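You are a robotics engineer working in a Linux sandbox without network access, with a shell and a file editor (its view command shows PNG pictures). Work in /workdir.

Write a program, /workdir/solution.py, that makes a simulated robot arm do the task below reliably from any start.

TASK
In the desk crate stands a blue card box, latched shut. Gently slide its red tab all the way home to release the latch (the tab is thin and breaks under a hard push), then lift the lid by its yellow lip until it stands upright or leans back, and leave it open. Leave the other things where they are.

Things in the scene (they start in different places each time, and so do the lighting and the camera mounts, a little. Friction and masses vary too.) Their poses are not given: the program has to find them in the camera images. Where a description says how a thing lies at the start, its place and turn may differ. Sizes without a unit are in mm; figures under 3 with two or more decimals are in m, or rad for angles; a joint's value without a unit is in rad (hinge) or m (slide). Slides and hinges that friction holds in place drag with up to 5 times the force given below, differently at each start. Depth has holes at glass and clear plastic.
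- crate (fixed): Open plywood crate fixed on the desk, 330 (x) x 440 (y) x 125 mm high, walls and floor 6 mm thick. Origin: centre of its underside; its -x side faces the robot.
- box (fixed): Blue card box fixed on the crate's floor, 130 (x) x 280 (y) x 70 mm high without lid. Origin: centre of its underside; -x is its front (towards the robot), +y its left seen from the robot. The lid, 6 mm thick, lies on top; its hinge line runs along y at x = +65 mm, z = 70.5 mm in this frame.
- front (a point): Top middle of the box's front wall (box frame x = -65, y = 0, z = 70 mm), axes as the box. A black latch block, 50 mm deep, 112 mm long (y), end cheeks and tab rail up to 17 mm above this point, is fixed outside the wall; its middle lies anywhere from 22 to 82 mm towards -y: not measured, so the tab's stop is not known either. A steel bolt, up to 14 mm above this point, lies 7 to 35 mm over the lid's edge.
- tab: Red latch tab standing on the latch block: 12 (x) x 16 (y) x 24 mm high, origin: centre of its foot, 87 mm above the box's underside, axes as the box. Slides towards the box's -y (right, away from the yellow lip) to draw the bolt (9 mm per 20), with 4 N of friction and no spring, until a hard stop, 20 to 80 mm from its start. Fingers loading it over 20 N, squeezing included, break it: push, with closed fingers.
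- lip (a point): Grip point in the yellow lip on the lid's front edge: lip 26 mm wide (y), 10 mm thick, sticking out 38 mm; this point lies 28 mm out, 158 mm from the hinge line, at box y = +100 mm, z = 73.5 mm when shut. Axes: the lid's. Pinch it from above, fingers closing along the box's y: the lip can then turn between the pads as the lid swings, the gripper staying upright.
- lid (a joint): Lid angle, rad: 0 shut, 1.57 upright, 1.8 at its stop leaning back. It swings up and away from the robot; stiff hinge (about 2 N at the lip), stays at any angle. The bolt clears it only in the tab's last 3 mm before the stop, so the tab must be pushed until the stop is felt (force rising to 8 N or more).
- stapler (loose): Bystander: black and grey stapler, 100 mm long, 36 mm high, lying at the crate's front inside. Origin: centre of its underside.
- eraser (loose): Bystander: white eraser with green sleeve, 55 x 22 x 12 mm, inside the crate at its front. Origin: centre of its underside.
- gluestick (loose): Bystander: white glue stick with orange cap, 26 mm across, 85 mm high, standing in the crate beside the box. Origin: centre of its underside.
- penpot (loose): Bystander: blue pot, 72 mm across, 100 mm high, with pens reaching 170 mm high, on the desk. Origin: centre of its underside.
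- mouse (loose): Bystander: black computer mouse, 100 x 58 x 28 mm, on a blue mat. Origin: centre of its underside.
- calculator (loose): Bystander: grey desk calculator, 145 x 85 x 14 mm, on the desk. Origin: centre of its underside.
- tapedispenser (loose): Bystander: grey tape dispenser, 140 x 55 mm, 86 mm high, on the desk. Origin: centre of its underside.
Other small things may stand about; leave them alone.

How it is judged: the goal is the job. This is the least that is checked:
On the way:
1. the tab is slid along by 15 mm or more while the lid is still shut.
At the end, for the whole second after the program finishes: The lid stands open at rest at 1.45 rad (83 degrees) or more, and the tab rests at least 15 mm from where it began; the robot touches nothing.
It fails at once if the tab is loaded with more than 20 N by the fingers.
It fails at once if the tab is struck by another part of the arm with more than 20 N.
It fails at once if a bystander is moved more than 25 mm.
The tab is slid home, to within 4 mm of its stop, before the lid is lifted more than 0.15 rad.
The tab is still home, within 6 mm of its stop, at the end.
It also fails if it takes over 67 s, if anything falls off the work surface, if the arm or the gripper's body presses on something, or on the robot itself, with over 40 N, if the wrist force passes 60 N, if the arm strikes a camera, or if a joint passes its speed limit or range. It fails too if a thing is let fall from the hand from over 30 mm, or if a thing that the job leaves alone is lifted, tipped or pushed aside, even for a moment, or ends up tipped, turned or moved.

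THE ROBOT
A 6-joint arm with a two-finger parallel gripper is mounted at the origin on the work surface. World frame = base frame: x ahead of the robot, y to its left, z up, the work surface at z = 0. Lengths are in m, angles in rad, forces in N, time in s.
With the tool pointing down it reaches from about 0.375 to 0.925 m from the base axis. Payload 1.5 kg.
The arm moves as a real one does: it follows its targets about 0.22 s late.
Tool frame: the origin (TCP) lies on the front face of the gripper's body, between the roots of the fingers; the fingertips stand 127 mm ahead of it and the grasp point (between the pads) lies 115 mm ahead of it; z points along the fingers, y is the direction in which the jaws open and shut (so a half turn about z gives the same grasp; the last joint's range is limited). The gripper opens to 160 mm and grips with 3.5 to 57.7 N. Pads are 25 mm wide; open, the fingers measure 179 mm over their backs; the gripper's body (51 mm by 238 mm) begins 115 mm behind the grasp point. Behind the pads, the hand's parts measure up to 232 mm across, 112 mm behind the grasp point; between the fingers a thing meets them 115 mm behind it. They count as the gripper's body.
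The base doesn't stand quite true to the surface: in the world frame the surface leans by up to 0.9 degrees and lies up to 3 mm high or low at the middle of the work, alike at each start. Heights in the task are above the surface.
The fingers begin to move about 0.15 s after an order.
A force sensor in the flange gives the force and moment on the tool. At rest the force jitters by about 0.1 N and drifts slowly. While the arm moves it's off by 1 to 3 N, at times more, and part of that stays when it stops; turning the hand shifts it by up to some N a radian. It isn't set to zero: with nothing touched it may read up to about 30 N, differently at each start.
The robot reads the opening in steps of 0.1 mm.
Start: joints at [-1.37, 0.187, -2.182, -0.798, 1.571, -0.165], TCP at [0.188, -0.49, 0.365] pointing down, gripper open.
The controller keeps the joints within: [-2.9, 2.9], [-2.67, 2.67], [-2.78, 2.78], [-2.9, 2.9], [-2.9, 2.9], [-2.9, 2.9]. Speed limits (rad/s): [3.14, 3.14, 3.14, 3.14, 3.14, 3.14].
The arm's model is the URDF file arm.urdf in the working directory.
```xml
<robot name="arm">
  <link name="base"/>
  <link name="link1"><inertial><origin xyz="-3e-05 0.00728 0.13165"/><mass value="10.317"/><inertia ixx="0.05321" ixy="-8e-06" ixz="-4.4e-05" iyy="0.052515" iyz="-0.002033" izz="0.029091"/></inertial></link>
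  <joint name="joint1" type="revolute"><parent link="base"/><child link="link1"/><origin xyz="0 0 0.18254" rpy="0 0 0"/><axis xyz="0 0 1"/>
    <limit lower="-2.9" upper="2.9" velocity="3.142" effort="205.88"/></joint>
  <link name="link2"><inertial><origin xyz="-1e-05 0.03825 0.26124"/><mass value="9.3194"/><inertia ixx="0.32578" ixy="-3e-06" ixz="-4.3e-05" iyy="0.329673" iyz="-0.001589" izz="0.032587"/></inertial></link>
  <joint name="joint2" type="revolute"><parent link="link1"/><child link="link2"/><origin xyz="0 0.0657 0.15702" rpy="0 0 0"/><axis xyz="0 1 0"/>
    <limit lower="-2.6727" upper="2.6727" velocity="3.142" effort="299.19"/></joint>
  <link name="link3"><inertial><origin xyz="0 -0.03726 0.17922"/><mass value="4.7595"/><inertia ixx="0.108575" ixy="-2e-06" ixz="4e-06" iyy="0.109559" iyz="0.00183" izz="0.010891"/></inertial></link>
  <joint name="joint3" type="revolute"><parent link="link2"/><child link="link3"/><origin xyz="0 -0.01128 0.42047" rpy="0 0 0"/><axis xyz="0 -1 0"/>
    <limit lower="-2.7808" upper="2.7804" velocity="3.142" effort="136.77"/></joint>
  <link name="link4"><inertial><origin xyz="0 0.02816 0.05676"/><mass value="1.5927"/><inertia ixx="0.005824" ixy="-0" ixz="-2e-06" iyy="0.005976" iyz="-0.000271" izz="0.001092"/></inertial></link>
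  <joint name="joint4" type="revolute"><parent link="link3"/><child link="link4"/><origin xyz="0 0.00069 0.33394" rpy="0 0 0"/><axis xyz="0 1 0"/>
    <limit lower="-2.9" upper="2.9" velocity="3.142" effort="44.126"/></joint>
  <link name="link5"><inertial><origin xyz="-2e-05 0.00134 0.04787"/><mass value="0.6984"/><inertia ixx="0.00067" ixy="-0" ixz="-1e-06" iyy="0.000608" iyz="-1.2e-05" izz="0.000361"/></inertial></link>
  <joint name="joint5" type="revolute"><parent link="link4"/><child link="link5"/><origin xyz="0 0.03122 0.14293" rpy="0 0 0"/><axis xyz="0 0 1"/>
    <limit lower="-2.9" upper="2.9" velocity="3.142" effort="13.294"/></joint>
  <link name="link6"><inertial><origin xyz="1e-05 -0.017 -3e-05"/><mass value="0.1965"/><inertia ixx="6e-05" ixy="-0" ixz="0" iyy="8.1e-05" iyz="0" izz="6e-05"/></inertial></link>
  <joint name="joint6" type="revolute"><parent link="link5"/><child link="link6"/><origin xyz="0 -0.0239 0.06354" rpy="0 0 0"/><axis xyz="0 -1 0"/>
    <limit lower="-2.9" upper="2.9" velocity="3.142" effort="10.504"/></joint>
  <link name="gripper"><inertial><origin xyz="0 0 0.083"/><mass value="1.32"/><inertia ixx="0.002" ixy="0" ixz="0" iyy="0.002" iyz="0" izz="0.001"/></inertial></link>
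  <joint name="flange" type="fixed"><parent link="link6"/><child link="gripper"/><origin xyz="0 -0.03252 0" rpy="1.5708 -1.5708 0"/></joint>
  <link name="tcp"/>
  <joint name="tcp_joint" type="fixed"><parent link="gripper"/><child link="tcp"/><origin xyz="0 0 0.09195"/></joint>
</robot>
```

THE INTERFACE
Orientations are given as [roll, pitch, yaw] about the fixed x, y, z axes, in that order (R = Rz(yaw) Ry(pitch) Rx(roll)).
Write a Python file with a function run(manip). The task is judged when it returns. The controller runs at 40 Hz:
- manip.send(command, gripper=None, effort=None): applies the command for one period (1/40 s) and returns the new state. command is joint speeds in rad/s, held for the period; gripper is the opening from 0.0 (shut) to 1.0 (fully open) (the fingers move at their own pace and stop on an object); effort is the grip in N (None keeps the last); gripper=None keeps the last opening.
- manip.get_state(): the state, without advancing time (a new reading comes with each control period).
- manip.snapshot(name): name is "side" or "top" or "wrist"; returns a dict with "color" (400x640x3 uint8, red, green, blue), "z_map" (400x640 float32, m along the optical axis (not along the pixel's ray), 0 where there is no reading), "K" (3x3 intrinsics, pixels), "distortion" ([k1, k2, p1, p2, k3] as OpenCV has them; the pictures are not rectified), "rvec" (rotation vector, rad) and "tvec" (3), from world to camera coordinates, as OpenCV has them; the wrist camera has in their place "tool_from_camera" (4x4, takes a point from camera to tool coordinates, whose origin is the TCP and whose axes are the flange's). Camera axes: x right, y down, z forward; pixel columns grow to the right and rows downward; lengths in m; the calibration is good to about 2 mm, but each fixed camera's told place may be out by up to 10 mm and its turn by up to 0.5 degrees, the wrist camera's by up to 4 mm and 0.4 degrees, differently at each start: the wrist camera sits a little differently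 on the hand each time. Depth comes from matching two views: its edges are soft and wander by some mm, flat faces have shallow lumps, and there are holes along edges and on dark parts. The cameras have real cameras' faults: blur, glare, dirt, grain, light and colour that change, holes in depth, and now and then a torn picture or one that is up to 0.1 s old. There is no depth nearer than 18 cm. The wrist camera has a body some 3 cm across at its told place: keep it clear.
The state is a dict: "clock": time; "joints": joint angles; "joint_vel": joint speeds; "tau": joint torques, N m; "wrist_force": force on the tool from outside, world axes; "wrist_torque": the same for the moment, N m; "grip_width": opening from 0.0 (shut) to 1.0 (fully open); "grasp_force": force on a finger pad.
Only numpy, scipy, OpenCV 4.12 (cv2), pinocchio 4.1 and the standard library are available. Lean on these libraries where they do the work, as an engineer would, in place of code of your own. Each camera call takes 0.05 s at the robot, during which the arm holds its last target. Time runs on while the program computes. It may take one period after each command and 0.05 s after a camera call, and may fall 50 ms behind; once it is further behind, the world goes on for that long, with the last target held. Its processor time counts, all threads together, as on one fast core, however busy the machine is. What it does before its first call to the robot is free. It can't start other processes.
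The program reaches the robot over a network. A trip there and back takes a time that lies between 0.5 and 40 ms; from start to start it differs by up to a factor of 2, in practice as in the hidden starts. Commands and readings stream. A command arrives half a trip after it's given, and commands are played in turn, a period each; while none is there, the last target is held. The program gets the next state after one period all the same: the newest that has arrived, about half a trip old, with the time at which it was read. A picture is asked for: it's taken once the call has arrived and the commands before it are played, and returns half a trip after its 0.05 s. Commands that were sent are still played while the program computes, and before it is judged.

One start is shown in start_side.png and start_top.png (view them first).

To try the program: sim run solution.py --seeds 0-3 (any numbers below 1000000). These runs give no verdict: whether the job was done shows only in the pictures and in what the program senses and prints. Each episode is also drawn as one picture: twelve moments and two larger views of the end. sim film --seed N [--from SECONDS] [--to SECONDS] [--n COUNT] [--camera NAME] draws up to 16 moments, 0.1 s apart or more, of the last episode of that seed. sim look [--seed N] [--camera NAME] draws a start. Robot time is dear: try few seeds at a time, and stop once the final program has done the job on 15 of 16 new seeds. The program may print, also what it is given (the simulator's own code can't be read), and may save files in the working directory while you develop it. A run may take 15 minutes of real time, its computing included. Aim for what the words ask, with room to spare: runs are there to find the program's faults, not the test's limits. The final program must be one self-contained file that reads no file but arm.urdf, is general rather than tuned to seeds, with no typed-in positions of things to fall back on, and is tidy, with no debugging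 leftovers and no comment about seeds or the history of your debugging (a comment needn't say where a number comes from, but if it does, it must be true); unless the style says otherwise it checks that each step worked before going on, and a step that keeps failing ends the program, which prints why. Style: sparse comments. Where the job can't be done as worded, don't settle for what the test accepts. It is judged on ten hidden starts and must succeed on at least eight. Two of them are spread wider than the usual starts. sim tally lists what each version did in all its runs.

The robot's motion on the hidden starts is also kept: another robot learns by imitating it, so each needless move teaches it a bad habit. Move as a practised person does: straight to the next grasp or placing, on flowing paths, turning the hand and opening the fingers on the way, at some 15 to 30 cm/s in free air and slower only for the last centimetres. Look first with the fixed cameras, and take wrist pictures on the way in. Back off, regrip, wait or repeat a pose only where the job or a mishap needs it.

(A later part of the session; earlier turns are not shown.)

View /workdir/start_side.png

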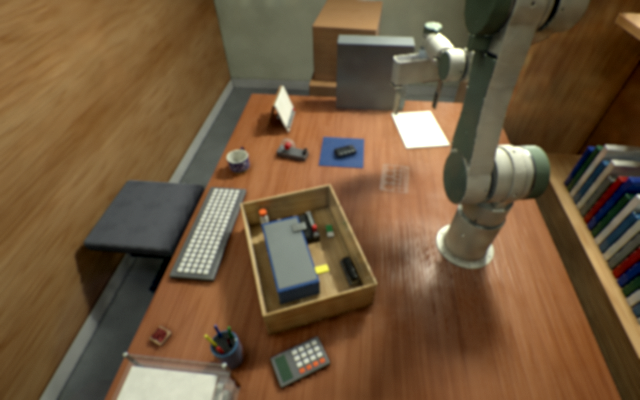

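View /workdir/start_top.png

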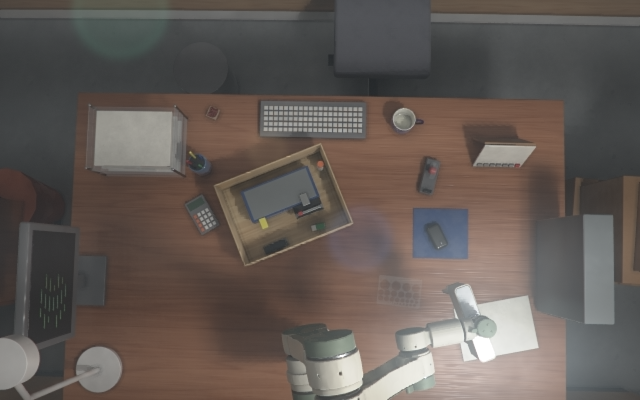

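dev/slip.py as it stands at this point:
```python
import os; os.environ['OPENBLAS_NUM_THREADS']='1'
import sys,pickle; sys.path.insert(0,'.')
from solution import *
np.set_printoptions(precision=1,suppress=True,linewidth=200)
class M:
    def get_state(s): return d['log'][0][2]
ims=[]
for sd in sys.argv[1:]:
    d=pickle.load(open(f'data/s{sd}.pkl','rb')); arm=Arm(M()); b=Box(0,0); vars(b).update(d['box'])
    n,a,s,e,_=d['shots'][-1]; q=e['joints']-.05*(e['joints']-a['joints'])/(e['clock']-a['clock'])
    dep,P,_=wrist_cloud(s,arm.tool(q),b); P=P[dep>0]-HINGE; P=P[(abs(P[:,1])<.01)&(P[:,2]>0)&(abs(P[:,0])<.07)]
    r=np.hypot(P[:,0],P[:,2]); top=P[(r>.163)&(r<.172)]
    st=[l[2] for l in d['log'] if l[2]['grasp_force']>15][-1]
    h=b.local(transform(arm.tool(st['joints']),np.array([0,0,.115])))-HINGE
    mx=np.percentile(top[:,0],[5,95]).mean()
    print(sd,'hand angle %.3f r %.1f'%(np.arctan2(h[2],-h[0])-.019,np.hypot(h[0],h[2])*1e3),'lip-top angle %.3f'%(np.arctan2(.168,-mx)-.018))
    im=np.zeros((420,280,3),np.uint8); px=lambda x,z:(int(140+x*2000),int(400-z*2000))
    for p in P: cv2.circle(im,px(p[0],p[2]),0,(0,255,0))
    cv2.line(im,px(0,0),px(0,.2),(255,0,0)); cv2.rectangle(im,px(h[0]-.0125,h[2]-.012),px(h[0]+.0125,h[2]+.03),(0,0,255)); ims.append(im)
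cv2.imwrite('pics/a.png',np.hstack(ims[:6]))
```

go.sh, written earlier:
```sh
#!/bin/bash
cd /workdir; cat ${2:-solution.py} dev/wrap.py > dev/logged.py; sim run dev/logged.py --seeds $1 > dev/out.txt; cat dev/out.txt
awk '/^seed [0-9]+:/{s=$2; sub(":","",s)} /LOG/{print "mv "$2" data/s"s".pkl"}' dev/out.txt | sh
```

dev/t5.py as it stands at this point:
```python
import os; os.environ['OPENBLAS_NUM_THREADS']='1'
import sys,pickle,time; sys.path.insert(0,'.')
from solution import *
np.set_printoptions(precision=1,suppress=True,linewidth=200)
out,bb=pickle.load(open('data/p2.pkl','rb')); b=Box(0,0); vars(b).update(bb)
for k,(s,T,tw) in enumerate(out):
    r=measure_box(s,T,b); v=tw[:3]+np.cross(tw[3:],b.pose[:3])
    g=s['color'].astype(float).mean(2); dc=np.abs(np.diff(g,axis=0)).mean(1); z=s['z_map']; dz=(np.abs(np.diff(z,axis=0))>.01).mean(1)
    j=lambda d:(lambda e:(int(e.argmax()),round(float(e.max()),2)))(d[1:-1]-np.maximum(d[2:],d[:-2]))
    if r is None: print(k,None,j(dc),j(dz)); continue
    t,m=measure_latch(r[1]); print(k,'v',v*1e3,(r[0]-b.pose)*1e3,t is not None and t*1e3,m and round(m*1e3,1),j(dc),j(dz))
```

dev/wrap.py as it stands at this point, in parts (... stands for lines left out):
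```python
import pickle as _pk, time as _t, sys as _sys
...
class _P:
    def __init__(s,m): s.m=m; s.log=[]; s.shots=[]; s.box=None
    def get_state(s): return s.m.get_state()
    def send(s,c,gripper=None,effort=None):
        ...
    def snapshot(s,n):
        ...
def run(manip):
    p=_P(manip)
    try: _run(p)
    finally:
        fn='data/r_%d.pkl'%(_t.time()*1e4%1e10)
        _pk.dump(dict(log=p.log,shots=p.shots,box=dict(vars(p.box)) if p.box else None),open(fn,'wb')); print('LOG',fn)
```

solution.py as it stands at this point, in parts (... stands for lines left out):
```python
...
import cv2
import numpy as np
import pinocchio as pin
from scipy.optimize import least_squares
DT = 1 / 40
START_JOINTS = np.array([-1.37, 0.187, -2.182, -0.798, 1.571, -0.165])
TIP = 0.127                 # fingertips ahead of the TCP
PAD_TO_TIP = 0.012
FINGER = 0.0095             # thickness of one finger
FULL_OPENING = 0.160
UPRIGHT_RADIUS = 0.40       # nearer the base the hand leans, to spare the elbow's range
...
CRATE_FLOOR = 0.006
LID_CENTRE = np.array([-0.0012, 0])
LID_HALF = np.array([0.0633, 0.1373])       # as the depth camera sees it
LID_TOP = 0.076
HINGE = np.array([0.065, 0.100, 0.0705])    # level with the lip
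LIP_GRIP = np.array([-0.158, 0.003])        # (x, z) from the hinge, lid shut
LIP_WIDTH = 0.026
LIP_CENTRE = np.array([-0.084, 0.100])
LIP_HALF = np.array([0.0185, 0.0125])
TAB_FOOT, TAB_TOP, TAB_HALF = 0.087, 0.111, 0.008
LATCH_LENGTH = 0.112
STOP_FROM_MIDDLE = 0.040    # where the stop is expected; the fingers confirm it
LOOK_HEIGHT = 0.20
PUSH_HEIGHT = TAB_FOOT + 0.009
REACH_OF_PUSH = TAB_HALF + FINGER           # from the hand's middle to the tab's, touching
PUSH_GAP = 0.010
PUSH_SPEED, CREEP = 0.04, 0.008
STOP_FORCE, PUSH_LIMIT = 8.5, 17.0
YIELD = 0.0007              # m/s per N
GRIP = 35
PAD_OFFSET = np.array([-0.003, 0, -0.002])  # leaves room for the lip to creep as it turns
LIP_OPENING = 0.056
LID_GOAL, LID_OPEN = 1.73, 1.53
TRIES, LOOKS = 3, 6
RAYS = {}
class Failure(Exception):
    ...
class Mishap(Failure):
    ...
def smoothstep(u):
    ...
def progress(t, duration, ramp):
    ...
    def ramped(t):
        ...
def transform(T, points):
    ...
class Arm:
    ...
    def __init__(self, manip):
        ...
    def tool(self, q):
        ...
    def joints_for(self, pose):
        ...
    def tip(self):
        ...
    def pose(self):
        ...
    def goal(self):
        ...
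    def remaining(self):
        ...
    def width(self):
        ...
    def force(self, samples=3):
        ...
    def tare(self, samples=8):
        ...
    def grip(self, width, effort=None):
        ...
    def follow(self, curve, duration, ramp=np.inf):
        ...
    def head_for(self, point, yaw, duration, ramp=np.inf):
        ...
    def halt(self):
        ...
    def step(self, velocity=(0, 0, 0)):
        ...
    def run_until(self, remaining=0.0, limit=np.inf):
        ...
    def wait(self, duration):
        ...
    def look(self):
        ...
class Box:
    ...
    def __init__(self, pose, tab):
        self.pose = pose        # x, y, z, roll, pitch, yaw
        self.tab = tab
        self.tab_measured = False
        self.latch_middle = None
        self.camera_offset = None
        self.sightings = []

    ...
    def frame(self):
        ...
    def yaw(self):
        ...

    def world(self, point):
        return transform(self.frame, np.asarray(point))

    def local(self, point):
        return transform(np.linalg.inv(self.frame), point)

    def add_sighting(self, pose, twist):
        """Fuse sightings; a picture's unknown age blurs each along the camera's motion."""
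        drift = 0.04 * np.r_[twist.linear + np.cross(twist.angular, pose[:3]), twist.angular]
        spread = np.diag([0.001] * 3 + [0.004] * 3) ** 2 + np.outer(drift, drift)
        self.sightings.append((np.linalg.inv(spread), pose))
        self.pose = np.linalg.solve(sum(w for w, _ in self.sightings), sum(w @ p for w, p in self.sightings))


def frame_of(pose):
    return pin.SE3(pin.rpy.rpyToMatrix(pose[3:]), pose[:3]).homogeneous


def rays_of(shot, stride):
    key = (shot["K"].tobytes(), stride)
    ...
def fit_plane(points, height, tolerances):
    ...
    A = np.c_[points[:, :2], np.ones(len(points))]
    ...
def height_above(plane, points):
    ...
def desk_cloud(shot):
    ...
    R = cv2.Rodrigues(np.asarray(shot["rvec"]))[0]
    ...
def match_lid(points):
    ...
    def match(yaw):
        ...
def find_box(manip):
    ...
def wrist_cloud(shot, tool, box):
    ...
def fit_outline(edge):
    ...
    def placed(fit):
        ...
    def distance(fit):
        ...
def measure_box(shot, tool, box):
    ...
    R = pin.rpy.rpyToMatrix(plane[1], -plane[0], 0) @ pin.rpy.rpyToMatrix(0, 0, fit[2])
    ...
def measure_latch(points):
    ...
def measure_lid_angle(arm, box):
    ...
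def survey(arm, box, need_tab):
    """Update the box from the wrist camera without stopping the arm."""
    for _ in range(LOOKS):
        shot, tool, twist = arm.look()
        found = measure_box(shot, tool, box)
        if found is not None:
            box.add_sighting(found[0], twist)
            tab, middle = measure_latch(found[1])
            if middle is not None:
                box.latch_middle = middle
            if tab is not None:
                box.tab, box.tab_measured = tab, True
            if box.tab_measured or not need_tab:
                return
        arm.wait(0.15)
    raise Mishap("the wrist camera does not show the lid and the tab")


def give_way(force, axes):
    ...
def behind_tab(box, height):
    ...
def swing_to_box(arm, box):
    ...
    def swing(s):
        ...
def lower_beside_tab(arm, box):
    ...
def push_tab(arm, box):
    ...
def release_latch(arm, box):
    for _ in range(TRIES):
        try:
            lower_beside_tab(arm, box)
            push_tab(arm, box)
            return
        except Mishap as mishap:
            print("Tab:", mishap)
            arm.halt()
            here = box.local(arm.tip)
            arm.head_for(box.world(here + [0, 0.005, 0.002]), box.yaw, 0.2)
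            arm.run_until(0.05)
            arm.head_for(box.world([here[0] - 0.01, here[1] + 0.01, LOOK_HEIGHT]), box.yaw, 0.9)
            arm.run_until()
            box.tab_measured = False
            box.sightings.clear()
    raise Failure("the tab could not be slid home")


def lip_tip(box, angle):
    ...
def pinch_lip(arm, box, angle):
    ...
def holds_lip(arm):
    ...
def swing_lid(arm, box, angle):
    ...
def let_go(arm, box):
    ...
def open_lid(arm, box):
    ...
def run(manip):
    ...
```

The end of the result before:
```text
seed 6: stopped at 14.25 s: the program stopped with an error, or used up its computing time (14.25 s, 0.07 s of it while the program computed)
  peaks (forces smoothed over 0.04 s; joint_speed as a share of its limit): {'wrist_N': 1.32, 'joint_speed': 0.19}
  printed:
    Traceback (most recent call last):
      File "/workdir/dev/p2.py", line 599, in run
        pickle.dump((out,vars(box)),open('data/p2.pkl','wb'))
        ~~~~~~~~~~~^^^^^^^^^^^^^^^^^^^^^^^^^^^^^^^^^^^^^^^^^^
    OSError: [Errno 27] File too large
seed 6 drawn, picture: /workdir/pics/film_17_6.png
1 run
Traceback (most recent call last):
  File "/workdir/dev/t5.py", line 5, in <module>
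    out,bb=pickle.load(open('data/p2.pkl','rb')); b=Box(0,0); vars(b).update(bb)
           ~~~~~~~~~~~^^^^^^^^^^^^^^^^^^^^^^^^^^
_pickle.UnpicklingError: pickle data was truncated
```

```bash
cd /workdir; ls -la data/p2.pkl; python3 - <<'E'
s=open('dev/t5.py').read()
s=s.replace("out,bb=pickle.load(open('data/p2.pkl','rb')); b=Box(0,0); vars(b).update(bb)","""u=pickle._Unpickler(open('data/p2.pkl','rb'))
try: u.load()
except Exception: pass
out=[o for o in u.memo.values() if isinstance(o,tuple) and len(o)==3 and isinstance(o[0],dict) and 'z_map' in o[0]]
class M:
    def snapshot(s,n): return pickle.load(open('data/cap6.pkl','rb'))[n]
b=find_box(M()); b.pose=measure_box(*out[0][:2],b)[0]""")
open('dev/t5.py','w').write(s)
E
python3 dev/t5.py
```

```text
-rw-r--r-- 1 agent agent 67108864 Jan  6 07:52 data/p2.pkl
0 v [-11.2  29.9  -3.5] [-0.   0.  -0.   0.2  0.5  0. ] [-102.3  -34.5] -74.2 (386, 6.85) (364, 0.1)
1 v [-4.7 11.9 -1.7] [-0.1  0.2 -0.  -0.1  0.3  2.2] [-102.9  -34.3] -74.5 (349, 32.2) (364, 0.14)
2 v [-1.4  9.9  0.6] [-0.2  0.1 -0.  -0.1  0.1  1.6] [-102.9  -34.3] -74.3 (348, 24.58) (364, 0.02)
3 v [-6.9 19.6 -2.8] [-0.4  0.4 -0.1 -0.1  0.9  3.8] [-103.1  -34.3] -73.9 (386, 7.11) (364, 0.11)
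4 v [ 9.3 32.2  4.2] [-0.3  0.3 -0.1 -0.1  0.6 -0.1] [-102.5  -35.1] -74.7 (346, 8.99) (140, 0.05)
5 v [12.1 43.4  5.2] [-0.3  0.2 -0.1 -0.1  0.9  2.2] [-102.1  -34.4] -74.0 (201, 10.24) (364, 0.16)
6 v [10.3 57.3  3.3] [-0.4 -0.  -0.1 -0.3  0.9  0.9] [-102.3  -34.1] -74.1 (367, 7.32) (346, 0.09)
7 v [14.1 67.5  6.1] [-0.4  0.2 -0.2 -0.2  1.   3.5] [-102.8  -34.3] -73.7 (200, 9.7) (364, 0.1)
8 v [13.5 74.4  5.6] [-0.3  0.2 -0.3 -0.1  0.4  1.5] [-102.   -34.3] -73.6 (199, 11.78) (364, 0.07)
9 v [12.  66.3  5.3] [-0.3  0.1 -0.3 -0.1  0.8  0.3] [-102.8  -34.7] -74.0 (198, 13.64) (341, 0.06)
10 v [ 9.2 58.2  4. ] [-0.4  0.4 -0.4 -0.2  0.5 -1. ] [-103.1  -34.8] -74.2 (197, 12.03) (343, 0.04)
11 v [ 7.4 45.6  3.8] [-0.5  0.3 -0.4 -0.3  1.1 -1.6] [-102.9  -33.6] -73.8 (196, 13.46) (364, 0.08)
12 v [ 4.6 31.7  2.4] [-0.8  0.5 -0.5 -0.5  1.1 -1.8] [-102.4  -34.3] -74.1 (195, 10.84) (364, 0.08)
13 v [ 2.2 18.3  1.4] [-0.7  0.5 -0.5 -0.4  0.8 -0.9] [-102.8  -34.7] -74.2 (130, 13.89) (364, 0.11)
14 v [1.2 8.3 0.9] [-0.6  0.4 -0.5 -0.4  1.1 -4.3] [-101.7  -34.4] -75.4 (130, 13.82) (364, 0.08)
15 v [0.2 1.9 0.1] [-0.4  0.4 -0.5 -0.5  1.7 -3.8] [-101.9  -34.7] -74.5 (194, 14.21) (364, 0.1)
16 v [ 1.3  0.3 -0.3] [-0.4  0.3 -0.5 -0.2  1.2 -1. ] [-102.3  -33.9] -74.1 (194, 14.93) (364, 0.1)
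17 v [ -7.3 -21.5  -0.9] [-0.6  0.5 -0.5 -0.4  1.9  0.7] [-102.3  -34. ] -74.2 (195, 11.13) (364, 0.17)
18 v [-16.1 -46.4  -3.2] [-1.1  0.5 -0.5 -0.5  2.3 -1.1] [-101.9  -34.2] -74.5 (130, 15.28) (364, 0.09)
19 v [-18.3 -70.4  -0.7] [-0.4  0.2 -0.4 -0.3  0.7 -5.1] [-103.1  -34.4] -74.8 (130, 13.37) (364, 0.11)
20 v [-20.6 -91.6   0.7] [-0.9  0.3 -0.4 -0.3  1.2 -0.8] [-102.1  -34.7] -74.0 (130, 14.07) (364, 0.06)
21 v [ -28.8 -112.2   -1.5] [-0.6  0.3 -0.3 -0.2  1.3  0.1] [-102.1  -34.4] -74.2 (195, 14.46) (364, 0.05)
22 v [ -28.1 -108.2   -0.7] [-0.7  0.2 -0.2 -0.1  1.2 -1.1] [-102.9  -34.7] -73.6 (195, 13.28) (364, 0.04)
23 v [ -27.4 -103.5   -1.1] [-0.6  0.3 -0.1 -0.1  0.5  0.1] [-102.9  -34.6] -74.6 (130, 12.22) (364, 0.12)
24 v [-25.6 -92.1  -1.9] [-0.8  0.  -0.  -0.1  0.  -2.5] [-102.6  -35.7] -74.2 (130, 17.54) (364, 0.12)
25 v [-20.2 -73.2  -1. ] [-0.4  0.   0.1 -0.1  0.6  1.9] [-102.1  -35.1] -73.2 (194, 15.51) (364, 0.07)
26 v [-14.5 -47.4  -1.5] [-0.2 -0.2  0.1  0.2 -0.3 -3.2] [-102.2  -34.2] -74.4 (194, 15.49) (342, 0.13)
27 v [ -9.  -27.6  -1.1] [-0.6 -0.2  0.2 -0.1 -0.3 -2.3] [-102.1  -34.4] -74.3 (194, 15.07) (364, 0.15)
28 v [ -5.4 -13.2  -1.3] [-0.8 -0.2  0.2  0.1  0.2 -1.3] [-102.2  -34.9] -74.3 (129, 11.17) (364, 0.1)
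29 v [-1.3 -2.5 -0.3] [-0.5 -0.4  0.2 -0.3 -0.1  0.9] [-102.6  -33.6] -74.1 (129, 11.35) (364, 0.11)
30 v [-0.  -3.4 -0.4] [-0.5 -0.2  0.2 -0.   0.1 -1. ] [-102.6  -34.6] -74.8 (129, 12.49) (364, 0.11)
31 v [-6.4 24.4 -8.2] [-0.7 -0.3  0.2  0.   0.1 -1.8] [-102.5  -34.8] -74.4 (193, 12.9) (364, 0.14)
32 v [20.6 45.1  4.2] [-0.5 -0.3  0.2 -0.1 -0.3 -1.6] [-102.1  -34.1] -74.2 (192, 14.2) (364, 0.17)
33 v [27.4 75.1  4.1] [-0.3  0.7  0.1 -0.1  0.1 -1. ] [-101.7  -35. ] -74.2 (193, 14.81) (364, 0.08)
34 v [26.6 88.3  0.9] [-0.7 -0.   0.  -0.2 -0.3 -0.8] [-102.1  -34.7] -74.1 (129, 12.24) (364, 0.12)
35 v [ 30.3 103.9   1.3] [-0.4  0.2 -0.1 -0.1  1.1  0.9] [-103.1  -35.1] -74.4 (194, 16.18) (364, 0.1)
36 v [ 31.  111.1   1.2] [-0.2  0.1 -0.1 -0.2  0.5 -0.6] [-102.4  -34.5] -74.4 (194, 16.75) (364, 0.09)
```

```bash
cd /workdir; rm data/p2.pkl; python3 - <<'E'
s=open('solution.py').read()
def R(a,b):
    global s
    assert s.count(a)==1,a
    s=s.replace(a,b)
a=s.index("    def add_sighting"); b=s.index("def frame_of")
s=s[:a]+'''    def add_sighting(self, new):
        """Fuse a sighting with the earlier ones that agree with it; a torn picture agrees with none."""
        agreeing = [old for old in self.sightings if new.agrees_with(old)] + [new]
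        self.sightings.append(new)
        weights = [np.linalg.inv(seen.spread) for seen in agreeing]
        self.pose = np.linalg.solve(sum(weights), sum(w @ seen.pose for w, seen in zip(weights, agreeing)))
        tabs = [seen.tab for seen in agreeing if seen.tab is not None]
        middles = [seen.latch_middle for seen in agreeing if seen.latch_middle is not None]
        self.tab = tabs[-1] if tabs else self.tab
        self.latch_middle = middles[-1] if middles else None
        self.tab_confirmed = any(np.abs(tab - self.tab).max() < 0.004 for tab in tabs[:-1])


class Sighting:
    """The box in one wrist picture, whose unknown age spreads the pose along the camera's motion."""

    def __init__(self, pose, twist, tab, latch_middle):
        self.pose, self.tab, self.latch_middle = pose, tab, latch_middle
        drift = 0.04 * np.r_[twist.linear + np.cross(twist.angular, pose[:3]), twist.angular]
        self.spread = np.diag([0.001] * 3 + [0.004] * 3) ** 2 + np.outer(drift, drift)

    def agrees_with(self, other):
        gap = self.pose - other.pose
        return gap @ np.linalg.solve(self.spread + other.spread, gap) < 25


'''+s[b:]
R("        self.tab_measured = False\n        self.latch","        self.tab_confirmed = False\n        self.latch")
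R("""            box.add_sighting(found[0], twist)
            tab, middle = measure_latch(found[1])
            if middle is not None:
                box.latch_middle = middle
            if tab is not None:
                box.tab, box.tab_measured = tab, True
            if box.tab_measured or not need_tab:
""","""            pose, points = found
            box.add_sighting(Sighting(pose, twist, *measure_latch(points)))
            if box.tab_confirmed or not need_tab:
""")
R("            box.tab_measured = False\n","")
open('solution.py','w').write(s)

w=open('dev/wrap.py').read()
w=w.replace("box=dict(vars(p.box)) if p.box else None","box=dict(vars(p.box),sightings=[(x.spread,x.pose) for x in p.box.sightings]) if p.box else None")
open('dev/wrap.py','w').write(w)

# fault 1: first push passes over the tab, first swing ends half way
open('dev/f1.py','w').write(s+'''
_push,_swing=push_tab,swing_lid; _n=[0,0]
PUSH_HEIGHT=0.12
def push_tab(arm,box):
    global PUSH_HEIGHT
    PUSH_HEIGHT=TAB_FOOT+.009; _push(arm,box)
def swing_lid(arm,box,angle):
    global LID_GOAL
    _n[0]+=1; LID_GOAL=.9 if _n[0]==1 else 1.73; _swing(arm,box,angle)
''')
# fault 2: latch block never measured, first pinch closes in front of the lip, lean forced on
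open('dev/f2.py','w').write(s+'''
UPRIGHT_RADIUS=0.425
_ml=measure_latch; _pinch=pinch_lip; _n=[0]
def measure_latch(p): return _ml(p)[0],None
def pinch_lip(arm,box,angle):
    global PAD_OFFSET
    _n[0]+=1; PAD_OFFSET=np.array([-.003,0,.03 if _n[0]==1 else -.002]); _pinch(arm,box,angle)
''')
E
dev/go.sh 0 dev/f1.py; dev/go.sh 7 dev/f2.py; python3 dev/sum.py 7; python3 dev/slip.py 0 7
```

```text
seed 0: ran (20.84 s, 0.1 s of it while the program computed)
  peaks (forces smoothed over 0.04 s; joint_speed as a share of its limit): {'wrist_N': 13.79, 'joint_speed': 0.26}
  printed:
    Tab: the tab's stop was not felt
    Done: tab home, lid open at 1.67 rad
    LOG data/r_2220319062.pkl
seed 0 drawn, picture: /workdir/pics/film_18_0.png
1 run
seed 7: ran (21.16 s, 0.1 s of it while the program computed)
  peaks (forces smoothed over 0.04 s; joint_speed as a share of its limit): {'wrist_N': 22.21, 'joint_speed': 0.26}
  printed:
    Lid: the fingers missed the lip
    Done: tab home, lid open at 1.65 rad
    LOG data/r_2220534238.pkl
seed 7 drawn, picture: /workdir/pics/film_19_7.png
1 run
s7 box [483.  97.] yaw -1 q3 -2.58 shots 6 dSight [0. 0. 0.] | contact err -0.3 travel 65 stop err nan z 97-97 drag 4.0 pk2G 10.8 pkF 12.1 | grip at [-94.6  99.3  60.6] swingF 22 T 19.8
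0 hand angle 1.680 r 157.8 lip-top angle 1.670
7 hand angle 1.672 r 157.7 lip-top angle 1.649
```

View /workdir/pics/film_18_0.png

View /workdir/pics/film_19_7.png

```bash
cd /workdir; cat solution.py
```

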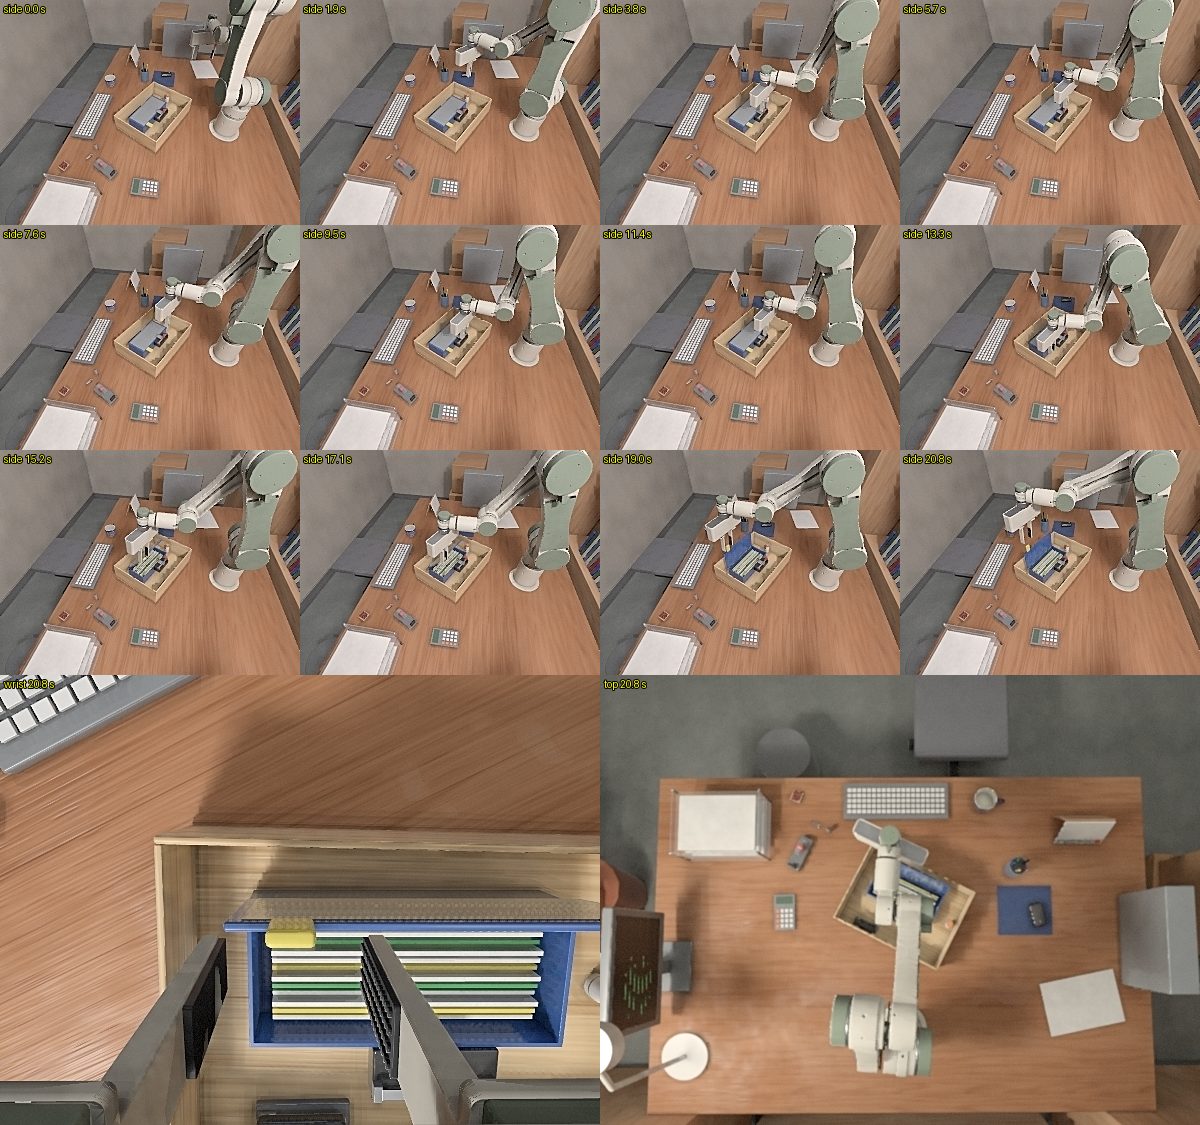

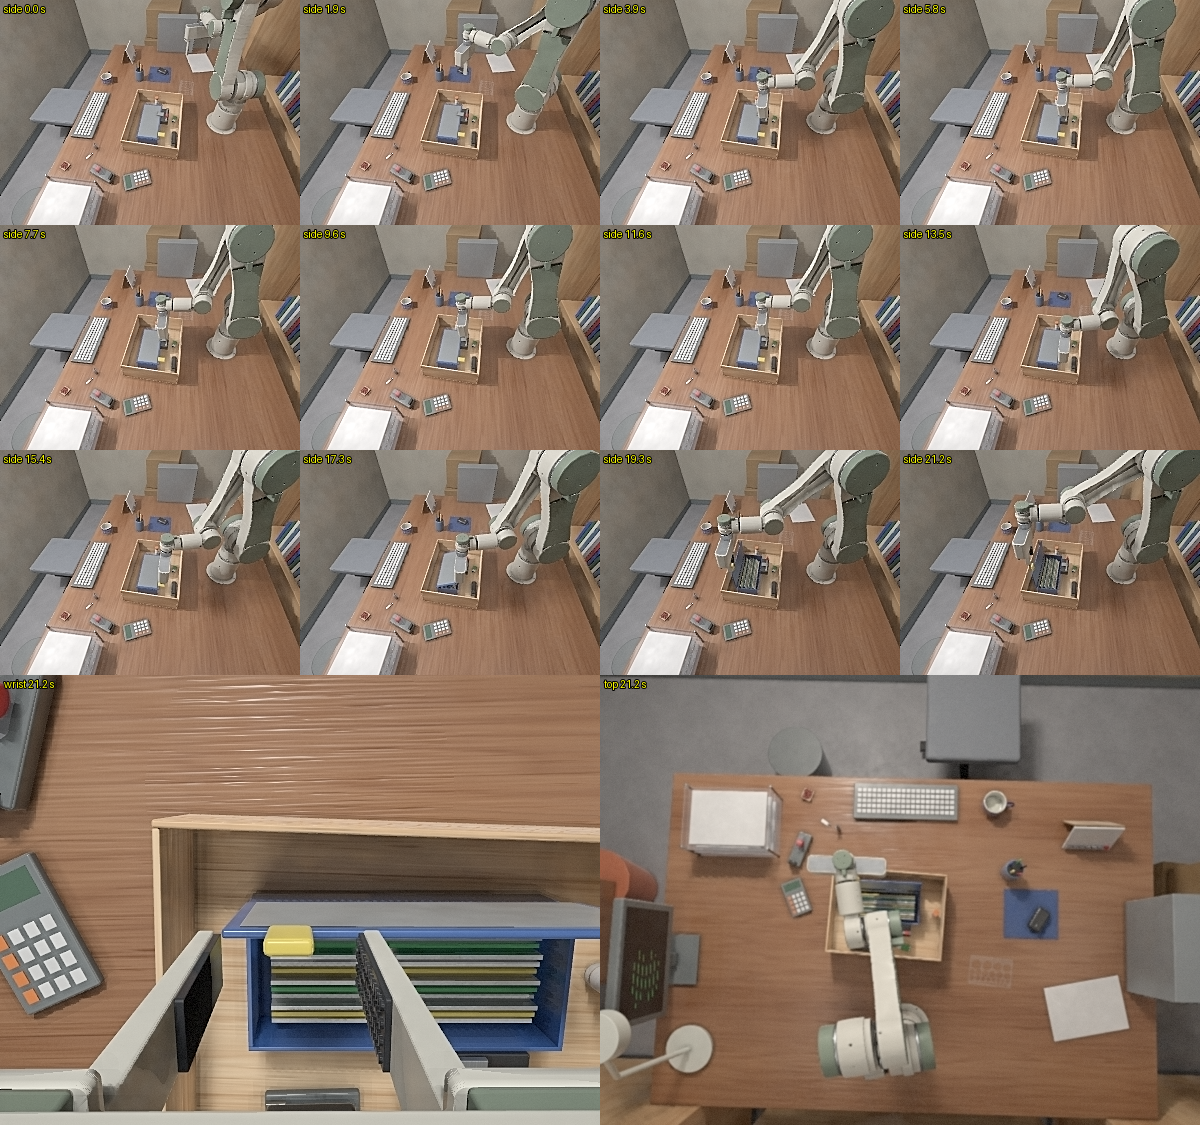

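```text
"""Slide the card box's latch tab home, then swing the lid open by its lip."""
import cv2
import numpy as np
import pinocchio as pin
from scipy.optimize import least_squares

DT = 1 / 40
START_JOINTS = np.array([-1.37, 0.187, -2.182, -0.798, 1.571, -0.165])
TIP = 0.127                 # fingertips ahead of the TCP
PAD_TO_TIP = 0.012
FINGER = 0.0095             # thickness of one finger
FULL_OPENING = 0.160
UPRIGHT_RADIUS = 0.40       # nearer the base the hand leans, to spare the elbow's range

# Box frame: origin in the middle of the underside, -x to the front.
CRATE_FLOOR = 0.006
LID_CENTRE = np.array([-0.0012, 0])
LID_HALF = np.array([0.0633, 0.1373])       # as the depth camera sees it
LID_TOP = 0.076
HINGE = np.array([0.065, 0.100, 0.0705])    # level with the lip
LIP_GRIP = np.array([-0.158, 0.003])        # (x, z) from the hinge, lid shut
LIP_WIDTH = 0.026
LIP_CENTRE = np.array([-0.084, 0.100])
LIP_HALF = np.array([0.0185, 0.0125])
TAB_FOOT, TAB_TOP, TAB_HALF = 0.087, 0.111, 0.008
LATCH_LENGTH = 0.112
STOP_FROM_MIDDLE = 0.040    # where the stop is expected; the fingers confirm it

LOOK_HEIGHT = 0.20
PUSH_HEIGHT = TAB_FOOT + 0.009
REACH_OF_PUSH = TAB_HALF + FINGER           # from the hand's middle to the tab's, touching
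PUSH_GAP = 0.010
PUSH_SPEED, CREEP = 0.04, 0.008
STOP_FORCE, PUSH_LIMIT = 8.5, 17.0
YIELD = 0.0007              # m/s per N
GRIP = 35
PAD_OFFSET = np.array([-0.003, 0, -0.002])  # leaves room for the lip to creep as it turns
LIP_OPENING = 0.056
LID_GOAL, LID_OPEN = 1.73, 1.53
TRIES, LOOKS = 3, 6

RAYS = {}


class Failure(Exception):
    """Ends the program."""


class Mishap(Failure):
    """A failure after which the step may be tried again."""


def smoothstep(u):
    u = np.clip(u, 0, 1)
    return u * u * (3 - 2 * u)


def progress(t, duration, ramp):
    """Share of a move done at time t: smooth ramps about a steady speed."""
    def ramped(t):
        u = np.clip(t / ramp, 0, 1)
        return ramp * (u ** 3 - u ** 4 / 2) + max(t - ramp, 0)
    return (ramped(t) - ramped(t - duration + ramp)) / (duration - ramp)


def transform(T, points):
    return points @ T[:3, :3].T + T[:3, 3]


class Arm:
    """Steers the pose (fingertip x, y, z, hand yaw) as a sum of overlapping moves."""

    def __init__(self, manip):
        self.model = pin.buildModelFromUrdf("arm.urdf")
        self.data = self.model.createData()
        self.tcp = self.model.getFrameId("tcp")
        self.manip = manip
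        self.state = manip.get_state()
        self.target = START_JOINTS.copy()
        T = self.tool(self.target)
        self.origin = np.r_[T[:3, 3] + TIP * T[:3, 2], np.arctan2(T[1, 0], T[0, 0])]
        self.moves = []
        self.time = 0.0
        self.opening = self.effort = None
        self.forces = [self.state["wrist_force"]]
        self.zero = self.forces[0]

    def tool(self, q):
        pin.framesForwardKinematics(self.model, self.data, q)
        return self.data.oMf[self.tcp].homogeneous

    def joints_for(self, pose):
        inside = UPRIGHT_RADIUS - np.hypot(*pose[:2])
        lean = 0.04 * np.logaddexp(0, inside / 0.01)
        R = pin.rpy.rpyToMatrix(np.pi, lean, pose[3])
        p = pose[:3] - TIP * R[:, 2]
        q = self.target.copy()
        for _ in range(3):
            T = self.tool(q)
            J = pin.computeFrameJacobian(self.model, self.data, q, self.tcp, pin.LOCAL_WORLD_ALIGNED)
            q += np.linalg.solve(J, np.r_[p - T[:3, 3], pin.log3(R @ T[:3, :3].T)])
        return q

    @property
    def tip(self):
        return transform(self.tool(self.state["joints"]), np.array([0, 0, TIP]))

    @property
    def pose(self):
        return self.origin + sum(curve(progress(self.time - start, duration, ramp))
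                                 for curve, start, duration, ramp in self.moves)

    @property
    def goal(self):
        return self.origin + sum(move[0](1.0) for move in self.moves)

    @property
    def remaining(self):
        return max((start + duration - self.time for _, start, duration, _ in self.moves), default=0)

    @property
    def width(self):
        return self.state["grip_width"] * FULL_OPENING

    def force(self, samples=3):
        return np.mean(self.forces[-samples:], axis=0) - self.zero

    def tare(self, samples=8):
        self.zero = np.mean(self.forces[-samples:], axis=0)

    def grip(self, width, effort=None):
        self.opening, self.effort = width / FULL_OPENING, effort

    def follow(self, curve, duration, ramp=np.inf):
        """Add a move; curve(s) is the displacement for s from 0 to 1."""
        self.moves.append((curve, self.time, duration, min(ramp, duration / 2)))

    def head_for(self, point, yaw, duration, ramp=np.inf):
        shift = np.r_[point, yaw] - self.goal
        self.follow(lambda s: s * shift, duration, ramp)

    def halt(self):
        self.origin, self.moves = self.pose, []

    def step(self, velocity=(0, 0, 0)):
        self.time += DT
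        self.origin = self.origin + np.r_[velocity, 0] * DT
        q = self.joints_for(self.pose)
        if (np.abs(q) > self.model.upperPositionLimit - 0.005).any() or np.abs(q - self.target).max() > 2.8 * DT:
            raise Failure("the path leaves the arm's reach")
        self.state = self.manip.send((q - self.target) / DT, gripper=self.opening, effort=self.effort)
        self.target = q
        self.forces.append(self.state["wrist_force"])

    def run_until(self, remaining=0.0, limit=np.inf):
        while self.remaining > remaining + 1e-6:
            self.step()
            if np.linalg.norm(self.force()) > limit:
                raise Mishap("the hand ran into something")

    def wait(self, duration):
        for _ in range(round(duration / DT)):
            self.step()

    def look(self):
        """A wrist picture, the tool's pose when it was taken, and the tool's twist."""
        before = self.state
        shot = self.manip.snapshot("wrist")
        self.state = after = self.manip.get_state()
        speed = (after["joints"] - before["joints"]) / max(after["clock"] - before["clock"], DT)
        q = after["joints"] - 0.05 * speed
        J = pin.computeFrameJacobian(self.model, self.data, q, self.tcp, pin.WORLD)
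        return shot, self.tool(q), pin.Motion(J @ speed)


class Box:
    """What is known of the box: its pose, and the tab and latch in its frame."""

    def __init__(self, pose, tab):
        self.pose = pose        # x, y, z, roll, pitch, yaw
        self.tab = tab
        self.tab_confirmed = False
        self.latch_middle = None
        self.camera_offset = None
        self.sightings = []

    @property
    def frame(self):
        return frame_of(self.pose)

    @property
    def yaw(self):
        return self.pose[5]

    def world(self, point):
        return transform(self.frame, np.asarray(point))

    def local(self, point):
        return transform(np.linalg.inv(self.frame), point)

    def add_sighting(self, new):
        """Fuse a sighting with the earlier ones that agree with it; a torn picture agrees with none."""
        agreeing = [old for old in self.sightings if new.agrees_with(old)] + [new]
        self.sightings.append(new)
        weights = [np.linalg.inv(seen.spread) for seen in agreeing]
        self.pose = np.linalg.solve(sum(weights), sum(w @ seen.pose for w, seen in zip(weights, agreeing)))
        tabs = [seen.tab for seen in agreeing if seen.tab is not None]
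        middles = [seen.latch_middle for seen in agreeing if seen.latch_middle is not None]
        self.tab = tabs[-1] if tabs else self.tab
        self.latch_middle = middles[-1] if middles else None
        self.tab_confirmed = any(np.abs(tab - self.tab).max() < 0.004 for tab in tabs[:-1])


class Sighting:
    """The box in one wrist picture, whose unknown age spreads the pose along the camera's motion."""

    def __init__(self, pose, twist, tab, latch_middle):
        self.pose, self.tab, self.latch_middle = pose, tab, latch_middle
        drift = 0.04 * np.r_[twist.linear + np.cross(twist.angular, pose[:3]), twist.angular]
        self.spread = np.diag([0.001] * 3 + [0.004] * 3) ** 2 + np.outer(drift, drift)

    def agrees_with(self, other):
        gap = self.pose - other.pose
        return gap @ np.linalg.solve(self.spread + other.spread, gap) < 25


def frame_of(pose):
    return pin.SE3(pin.rpy.rpyToMatrix(pose[3:]), pose[:3]).homogeneous


def rays_of(shot, stride):
    key = (shot["K"].tobytes(), stride)
    if key not in RAYS:
        v, u = np.indices(shot["z_map"].shape, dtype=np.float32)[:, ::stride, ::stride]
        xy = cv2.undistortPoints(np.dstack([u, v]).reshape(-1, 1, 2), shot["K"], np.asarray(shot["distortion"]))
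        RAYS[key] = np.dstack([xy.reshape(*u.shape, 2), np.ones_like(u)])
    return RAYS[key]


def fit_plane(points, height, tolerances):
    """Coefficients of z = a x + b y + c through the points near the given height."""
    A = np.c_[points[:, :2], np.ones(len(points))]
    plane = np.array([0, 0, height])
    for tolerance in tolerances:
        near = np.abs(points[:, 2] - A @ plane) < tolerance
        if near.sum() < 100:
            return None
        plane = np.linalg.lstsq(A[near], points[near, 2], rcond=None)[0]
    return plane


def height_above(plane, points):
    return points[..., 2] - points[..., :2] @ plane[:2] - plane[2]


def desk_cloud(shot):
    """World points within reach, z measured from the desk, and their colours."""
    valid = shot["z_map"] > 0
    R = cv2.Rodrigues(np.asarray(shot["rvec"]))[0]
    points = (rays_of(shot, 1)[valid] * shot["z_map"][valid, None] - np.ravel(shot["tvec"])) @ R
    near = (np.abs(points[:, :2] - [0.6, 0]) < [0.44, 0.64]).all(axis=1)
    points, colours = points[near], shot["color"][valid][near].astype(float)
    desk = fit_plane(points[::9], 0, (0.03, 0.012, 0.008))
    if desk is None:
        return None
    points[:, 2] = height_above(desk, points)
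    return points, colours


def match_lid(points):
    """Score, centre and yaw of the best lid-shaped patch at the lid's height."""
    cell = 0.005
    corner = points[:, :2].min(axis=0)
    index = np.round((points[:, :2] - corner) / cell).astype(int)
    shape = index.max(axis=0) + 1
    flat = np.ravel_multi_index(index.T, shape)
    level = np.where(np.abs(points[:, 2] - CRATE_FLOOR - LID_TOP) < 0.02, 1.0, -1.0)
    votes = np.bincount(flat, level, shape.prod()) / np.maximum(np.bincount(flat, minlength=shape.prod()), 1)
    votes = votes.reshape(shape).astype(np.float32)
    gx, gy = np.mgrid[-36:37, -36:37] * cell

    def match(yaw):
        x, y = gx * np.cos(yaw) + gy * np.sin(yaw), gy * np.cos(yaw) - gx * np.sin(yaw)
        distance = np.maximum(np.abs(x) - LID_HALF[0], np.abs(y) - LID_HALF[1])
        inside = distance < 0
        around = ~inside & (distance < 0.02) & ((x > -0.06) | (y > 0.04))
        template = (inside / inside.sum() - around / around.sum()).astype(np.float32)
        _, score, _, (j, i) = cv2.minMaxLoc(cv2.filter2D(votes, -1, template, borderType=cv2.BORDER_CONSTANT))
        return score, corner + cell * np.array([i, j]), yaw

    rough = max(map(match, np.radians(np.arange(-80, 81, 10))), key=lambda m: m[0])
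    return max(map(match, rough[2] + np.radians(np.arange(-6, 7, 2))), key=lambda m: m[0])


def find_box(manip):
    """Rough box pose and tab place from a fixed camera."""
    for name, least_score in [("top", 1.2), ("top", 1.2), ("side", 0.8), ("top", 0.8), ("side", 0.7)]:
        cloud = desk_cloud(manip.snapshot(name))
        if cloud is None:
            continue
        points, colours = cloud
        score, centre, yaw = match_lid(points)
        if score < least_score:
            continue
        pose = np.r_[centre, CRATE_FLOOR, 0, 0, yaw]
        local = transform(np.linalg.inv(frame_of(pose)), points)
        rail = (np.abs(local - [-0.105, -0.042, 0.1]) < [0.025, 0.08, 0.03]).all(axis=1)
        if rail.sum() > 20:
            reddest = np.argsort(colours[rail] @ [1, -2, 1])[-5:]
            return Box(pose, np.median(local[rail][reddest, :2], axis=0))
    raise Failure("the fixed cameras do not show the box")


def wrist_cloud(shot, tool, box):
    """Depth, points in the box frame, and the camera's pose in that frame."""
    depth = cv2.medianBlur(shot["z_map"], 3)[::2, ::2]
    points = rays_of(shot, 2) * depth[..., None]
    mount = shot["tool_from_camera"].copy()
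    if box.camera_offset is None:
        # The closed fingertips show how far the camera sits aside from its told place.
        in_tool = transform(mount, points[depth > 0])
        tips = in_tool[(np.abs(in_tool - [0.01, 0, 0.112]) < [0.008, 0.022, 0.012]).all(axis=1)]
        if len(tips) > 80:
            box.camera_offset = np.percentile(tips[:, 1], [10, 90]).mean()
    mount[1, 3] -= box.camera_offset or 0
    camera = np.linalg.inv(box.frame) @ tool @ mount
    return depth, transform(camera, points), camera


def fit_outline(edge):
    """Shift and turn (x, y, yaw) that lay the outline of lid and lip on the edge points."""
    def placed(fit):
        return (edge - fit[:2]) @ pin.rpy.rpyToMatrix(0, 0, fit[2])[:2, :2]

    def distance(fit):
        xy = placed(fit)
        return np.minimum((np.abs(xy - LID_CENTRE) - LID_HALF).max(axis=1),
                          (np.abs(xy - LIP_CENTRE) - LIP_HALF).max(axis=1))

    fit = np.zeros(3)
    for scale in (0.008, 0.0015):
        fit = least_squares(distance, fit, loss="cauchy", f_scale=scale, x_scale=[0.01, 0.01, 0.1],
                            xtol=1e-3, ftol=1e-3, max_nfev=15).x
    xy, close = placed(fit), np.abs(distance(fit)) < 0.0025
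    beside_latch = (xy[:, 0] < -0.06) & (xy[:, 1] < 0.04)
    on_end = np.abs(xy[:, 1]) > LID_HALF[1] - 0.003
    if min((close & on_end).sum(), (close & ~on_end).sum()) < 25 or close[~beside_latch].mean() < 0.7:
        return None
    return fit


def measure_box(shot, tool, box):
    """The shut box's pose from a wrist picture and the picture's points in that frame, or None."""
    depth, points, camera = wrist_cloud(shot, tool, box)
    valid = depth > 0
    inner = points[valid & (np.abs(points[..., :2]) < LID_HALF - 0.02).all(axis=-1)][::3]
    plane = fit_plane(inner, np.median(inner[:, 2]), (0.008, 0.003)) if len(inner) else None
    if plane is None or abs(plane[2] - LID_TOP) > 0.03 or np.hypot(*plane[:2]) > 0.07:
        return None
    height = height_above(plane, points)
    near = (np.abs(points[..., :2] - [-0.01, 0]) < LID_HALF + [0.035, 0.025]).all(axis=-1)
    upper = (valid & (height > -0.012)).astype(np.uint8)
    lower = (valid & (height < -0.025)).astype(np.uint8)
    rim = (upper > cv2.erode(upper, None)) & (cv2.dilate(lower, None, iterations=2) > 0)
    rim &= near & (height < 0.006)
    if rim.sum() < 60:
        return None
    eye = camera[:3, 3]
    above = height_above(plane, eye)
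    edge = eye + (points[rim] - eye) * (above / (above - height[rim]))[:, None]
    fit = fit_outline(edge[:, :2])
    if fit is None:
        return None
    R = pin.rpy.rpyToMatrix(plane[1], -plane[0], 0) @ pin.rpy.rpyToMatrix(0, 0, fit[2])
    lid_centre = np.r_[fit[:2], plane @ np.r_[fit[:2], 1]]
    change = pin.SE3(R, lid_centre - LID_TOP * R[:, 2]).homogeneous
    frame = box.frame @ change
    return np.r_[frame[:3, 3], pin.rpy.matrixToRpy(frame[:3, :3])], transform(np.linalg.inv(change), points[valid])


def measure_latch(points):
    """The tab's (x, y) and the y of the latch block's middle; None where not seen whole."""
    latch = points[(np.abs(points - [-0.098, -0.052, 0.092]) < [0.027, 0.1, 0.026]).all(axis=1)]
    tab = middle = None
    top = latch[latch[:, 2] > TAB_TOP - 0.005, :2]
    if len(top) >= 20:
        top = top[(np.abs(top - np.median(top, axis=0)) < 0.014).all(axis=1)]
    if len(top) >= 20:
        low, high = np.percentile(top, [3, 97], axis=0)
        if (np.abs(high - low - [0.010, 0.014]) < 0.005).all():
            tab = (low + high) / 2
    if len(latch) > 300:
        low, high = np.percentile(latch[:, 1], [0.5, 99.5])
        if abs(high - low - LATCH_LENGTH) < 0.005:
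            middle = (low + high) / 2
    return tab, middle


def measure_lid_angle(arm, box):
    """The lid's angle from the strip of it behind the lip."""
    for _ in range(LOOKS):
        shot, tool, _ = arm.look()
        depth, points, _ = wrist_cloud(shot, tool, box)
        x, y, z = (points[depth > 0] - HINGE).T
        radius, angle = np.hypot(x, z), np.arctan2(z, -x)
        strip = (np.abs(y) < 0.012) & (radius > 0.07) & (radius < 0.17) & (angle > 0) & (angle < 2)
        if strip.sum() > 30:
            return max(np.median(angle[strip] - (LID_TOP - HINGE[2]) / radius[strip]), 0)
        arm.wait(0.1)
    raise Failure("the wrist camera does not show the lid's angle")


def survey(arm, box, need_tab):
    """Update the box from the wrist camera without stopping the arm."""
    for _ in range(LOOKS):
        shot, tool, twist = arm.look()
        found = measure_box(shot, tool, box)
        if found is not None:
            pose, points = found
            box.add_sighting(Sighting(pose, twist, *measure_latch(points)))
            if box.tab_confirmed or not need_tab:
                return
        arm.wait(0.15)
    raise Mishap("the wrist camera does not show the lid and the tab")


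def give_way(force, axes):
    """Velocity that relieves the force along the given axes (columns)."""
    along = force @ axes
    return axes @ (YIELD * (along - np.clip(along, -1, 1)))


def behind_tab(box, height):
    return box.world([box.tab[0], box.tab[1] + REACH_OF_PUSH + PUSH_GAP, height])


def swing_to_box(arm, box):
    """Set off round the base to above the tab; returns as the box comes into view."""
    start, end = arm.goal, behind_tab(box, TAB_TOP)
    radii = np.hypot(*start[:2]), np.hypot(*end[:2])
    bearings = np.arctan2(start[1], start[0]), np.arctan2(end[1], end[0])
    turn = box.yaw - start[3]

    def swing(s):
        radius, bearing = np.interp(s, (0, 1), radii), np.interp(s, (0, 1), bearings)
        return np.r_[radius * np.array([np.cos(bearing), np.sin(bearing)]) - start[:2], 0, turn * smoothstep(s / 0.9)]

    length = np.hypot(np.mean(radii) * np.ptp(bearings), np.ptp(radii))
    arm.grip(0, GRIP)
    arm.follow(swing, length / 0.29 + 0.6, ramp=0.6)
    arm.run_until(0.45)


def lower_beside_tab(arm, box):
    survey(arm, box, need_tab=False)
    arm.tare()
    arm.head_for(behind_tab(box, TAB_TOP + 0.02), box.yaw, 1.0)
    arm.run_until(0.35, limit=20)
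    survey(arm, box, need_tab=True)
    arm.tare()
    arm.head_for(behind_tab(box, PUSH_HEIGHT), box.yaw, 0.7)
    arm.run_until(0.1, limit=10)


def push_tab(arm, box):
    """Push until the stop is felt: the load rises above the drag and the fingers stall."""
    forward, across = -box.frame[:3, 1], box.frame[:3, [0, 2]]
    contact = box.tab[1] + REACH_OF_PUSH
    if box.latch_middle is None:
        earliest, latest = contact - 0.017, contact - 0.090
    else:
        stop = box.latch_middle - STOP_FROM_MIDDLE + REACH_OF_PUSH
        earliest, latest = stop + 0.004, stop - 0.008
    speed, strayed, track, sliding = 0, np.zeros(3), [], []
    for _ in range(round(15 / DT)):
        y = box.local(arm.tip)[1]
        track.append(y)
        if y > contact + 0.004 and arm.state["grasp_force"] < 0.2:
            arm.tare()
        force = arm.force()
        load = -force @ forward
        stalled = len(track) > 6 and track[-7] - y < 0.4 * CREEP * 6 * DT
        if y < contact - 0.003 and not stalled:
            sliding.append(load)
        drag = np.median(sliding[-40:]) if sliding else 0
        if np.linalg.norm(force) > PUSH_LIMIT or (sliding and stalled and load > max(STOP_FORCE, drag + 2)):
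            if stalled and y < earliest:
                return
            raise Mishap("the tab sticks short of its stop")
        if y < latest:
            raise Mishap("the tab's stop was not felt")
        speed = min(np.clip((y - earliest) / 0.45, CREEP, PUSH_SPEED), speed + 0.15 * DT)
        relief = give_way(force, across) * (np.linalg.norm(strayed) < 0.005)
        strayed += relief * DT
        arm.step(speed * forward + relief)
    raise Mishap("the tab does not move")


def release_latch(arm, box):
    for _ in range(TRIES):
        try:
            lower_beside_tab(arm, box)
            push_tab(arm, box)
            return
        except Mishap as mishap:
            print("Tab:", mishap)
            arm.halt()
            here = box.local(arm.tip)
            arm.head_for(box.world(here + [0, 0.005, 0.002]), box.yaw, 0.2)
            arm.run_until(0.05)
            arm.head_for(box.world([here[0] - 0.01, here[1] + 0.01, LOOK_HEIGHT]), box.yaw, 0.9)
            arm.run_until()
            box.sightings.clear()
    raise Failure("the tab could not be slid home")


def lip_tip(box, angle):
    """Where the fingertips are when the pads hold the lip at this lid angle."""
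    x, z = LIP_GRIP
    c, s = np.cos(angle), np.sin(angle)
    return box.world(HINGE + PAD_OFFSET + [c * x + s * z, 0, c * z - s * x]) - [0, 0, PAD_TO_TIP]


def pinch_lip(arm, box, angle):
    grip = lip_tip(box, angle)
    above = grip + [0, 0, 0.042]
    distance = np.linalg.norm(above - arm.goal[:3])
    arm.head_for(above, box.yaw, 0.45 + distance / 0.27, ramp=0.45)
    # The fingers open only once they are clear of the tab.
    start = arm.pose[:3]
    while arm.remaining > 0.3 and np.linalg.norm(arm.pose[:3] - start) < 0.04:
        arm.step()
    arm.grip(LIP_OPENING)
    arm.run_until(0.3, limit=30)
    arm.head_for(grip, box.yaw, 0.6)
    arm.run_until(limit=12)
    arm.grip(0, GRIP)
    arm.wait(0.2)
    arm.tare(4)
    for _ in range(round(1 / DT)):
        arm.step(give_way(arm.force(), box.frame[:3, [1]]))
        if arm.state["grasp_force"] > 0.7 * GRIP and holds_lip(arm):
            return
    raise Mishap("the fingers missed the lip")


def holds_lip(arm):
    return abs(arm.width - LIP_WIDTH) < 0.005


def swing_lid(arm, box, angle):
    start, sweep = lip_tip(box, angle), LID_GOAL - angle
    hinge, side = box.world(HINGE + PAD_OFFSET), box.frame[:3, 1]
    arm.follow(lambda s: np.r_[lip_tip(box, angle + s * sweep) - start, 0], 0.6 + sweep / 0.9, ramp=0.6)
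    while arm.remaining > 0:
        outward = arm.tip + [0, 0, PAD_TO_TIP] - hinge
        arm.step(give_way(arm.force(), np.c_[outward / np.linalg.norm(outward), side]))
        if np.linalg.norm(arm.force()) > 42:
            raise Mishap("the lid resists too much")
        if not holds_lip(arm):
            raise Mishap("the lip slipped from the fingers")
    arm.wait(0.1)


def let_go(arm, box):
    arm.grip(LIP_OPENING)
    arm.wait(0.2)
    arm.head_for(arm.goal[:3] + [0, 0, 0.06], box.yaw, 0.6)
    arm.run_until()
    arm.wait(0.15)


def open_lid(arm, box):
    angle = 0
    for attempt in range(TRIES):
        try:
            if attempt and angle < 0.03:
                box.sightings.clear()
                survey(arm, box, need_tab=False)
            pinch_lip(arm, box, angle)
            swing_lid(arm, box, angle)
        except Mishap as mishap:
            print("Lid:", mishap)
            arm.halt()
            arm.head_for(arm.tip, box.yaw, 0.2)
        let_go(arm, box)
        angle = measure_lid_angle(arm, box)
        if angle > LID_OPEN:
            return angle
    raise Failure(f"the lid stays at {angle:.2f} rad")


def run(manip):
    cv2.setNumThreads(1)
    arm = Arm(manip)
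    try:
        box = find_box(manip)
        swing_to_box(arm, box)
        release_latch(arm, box)
        print(f"Done: tab home, lid open at {open_lid(arm, box):.2f} rad")
    except Failure as failure:
        print("Stopped:", failure)
```

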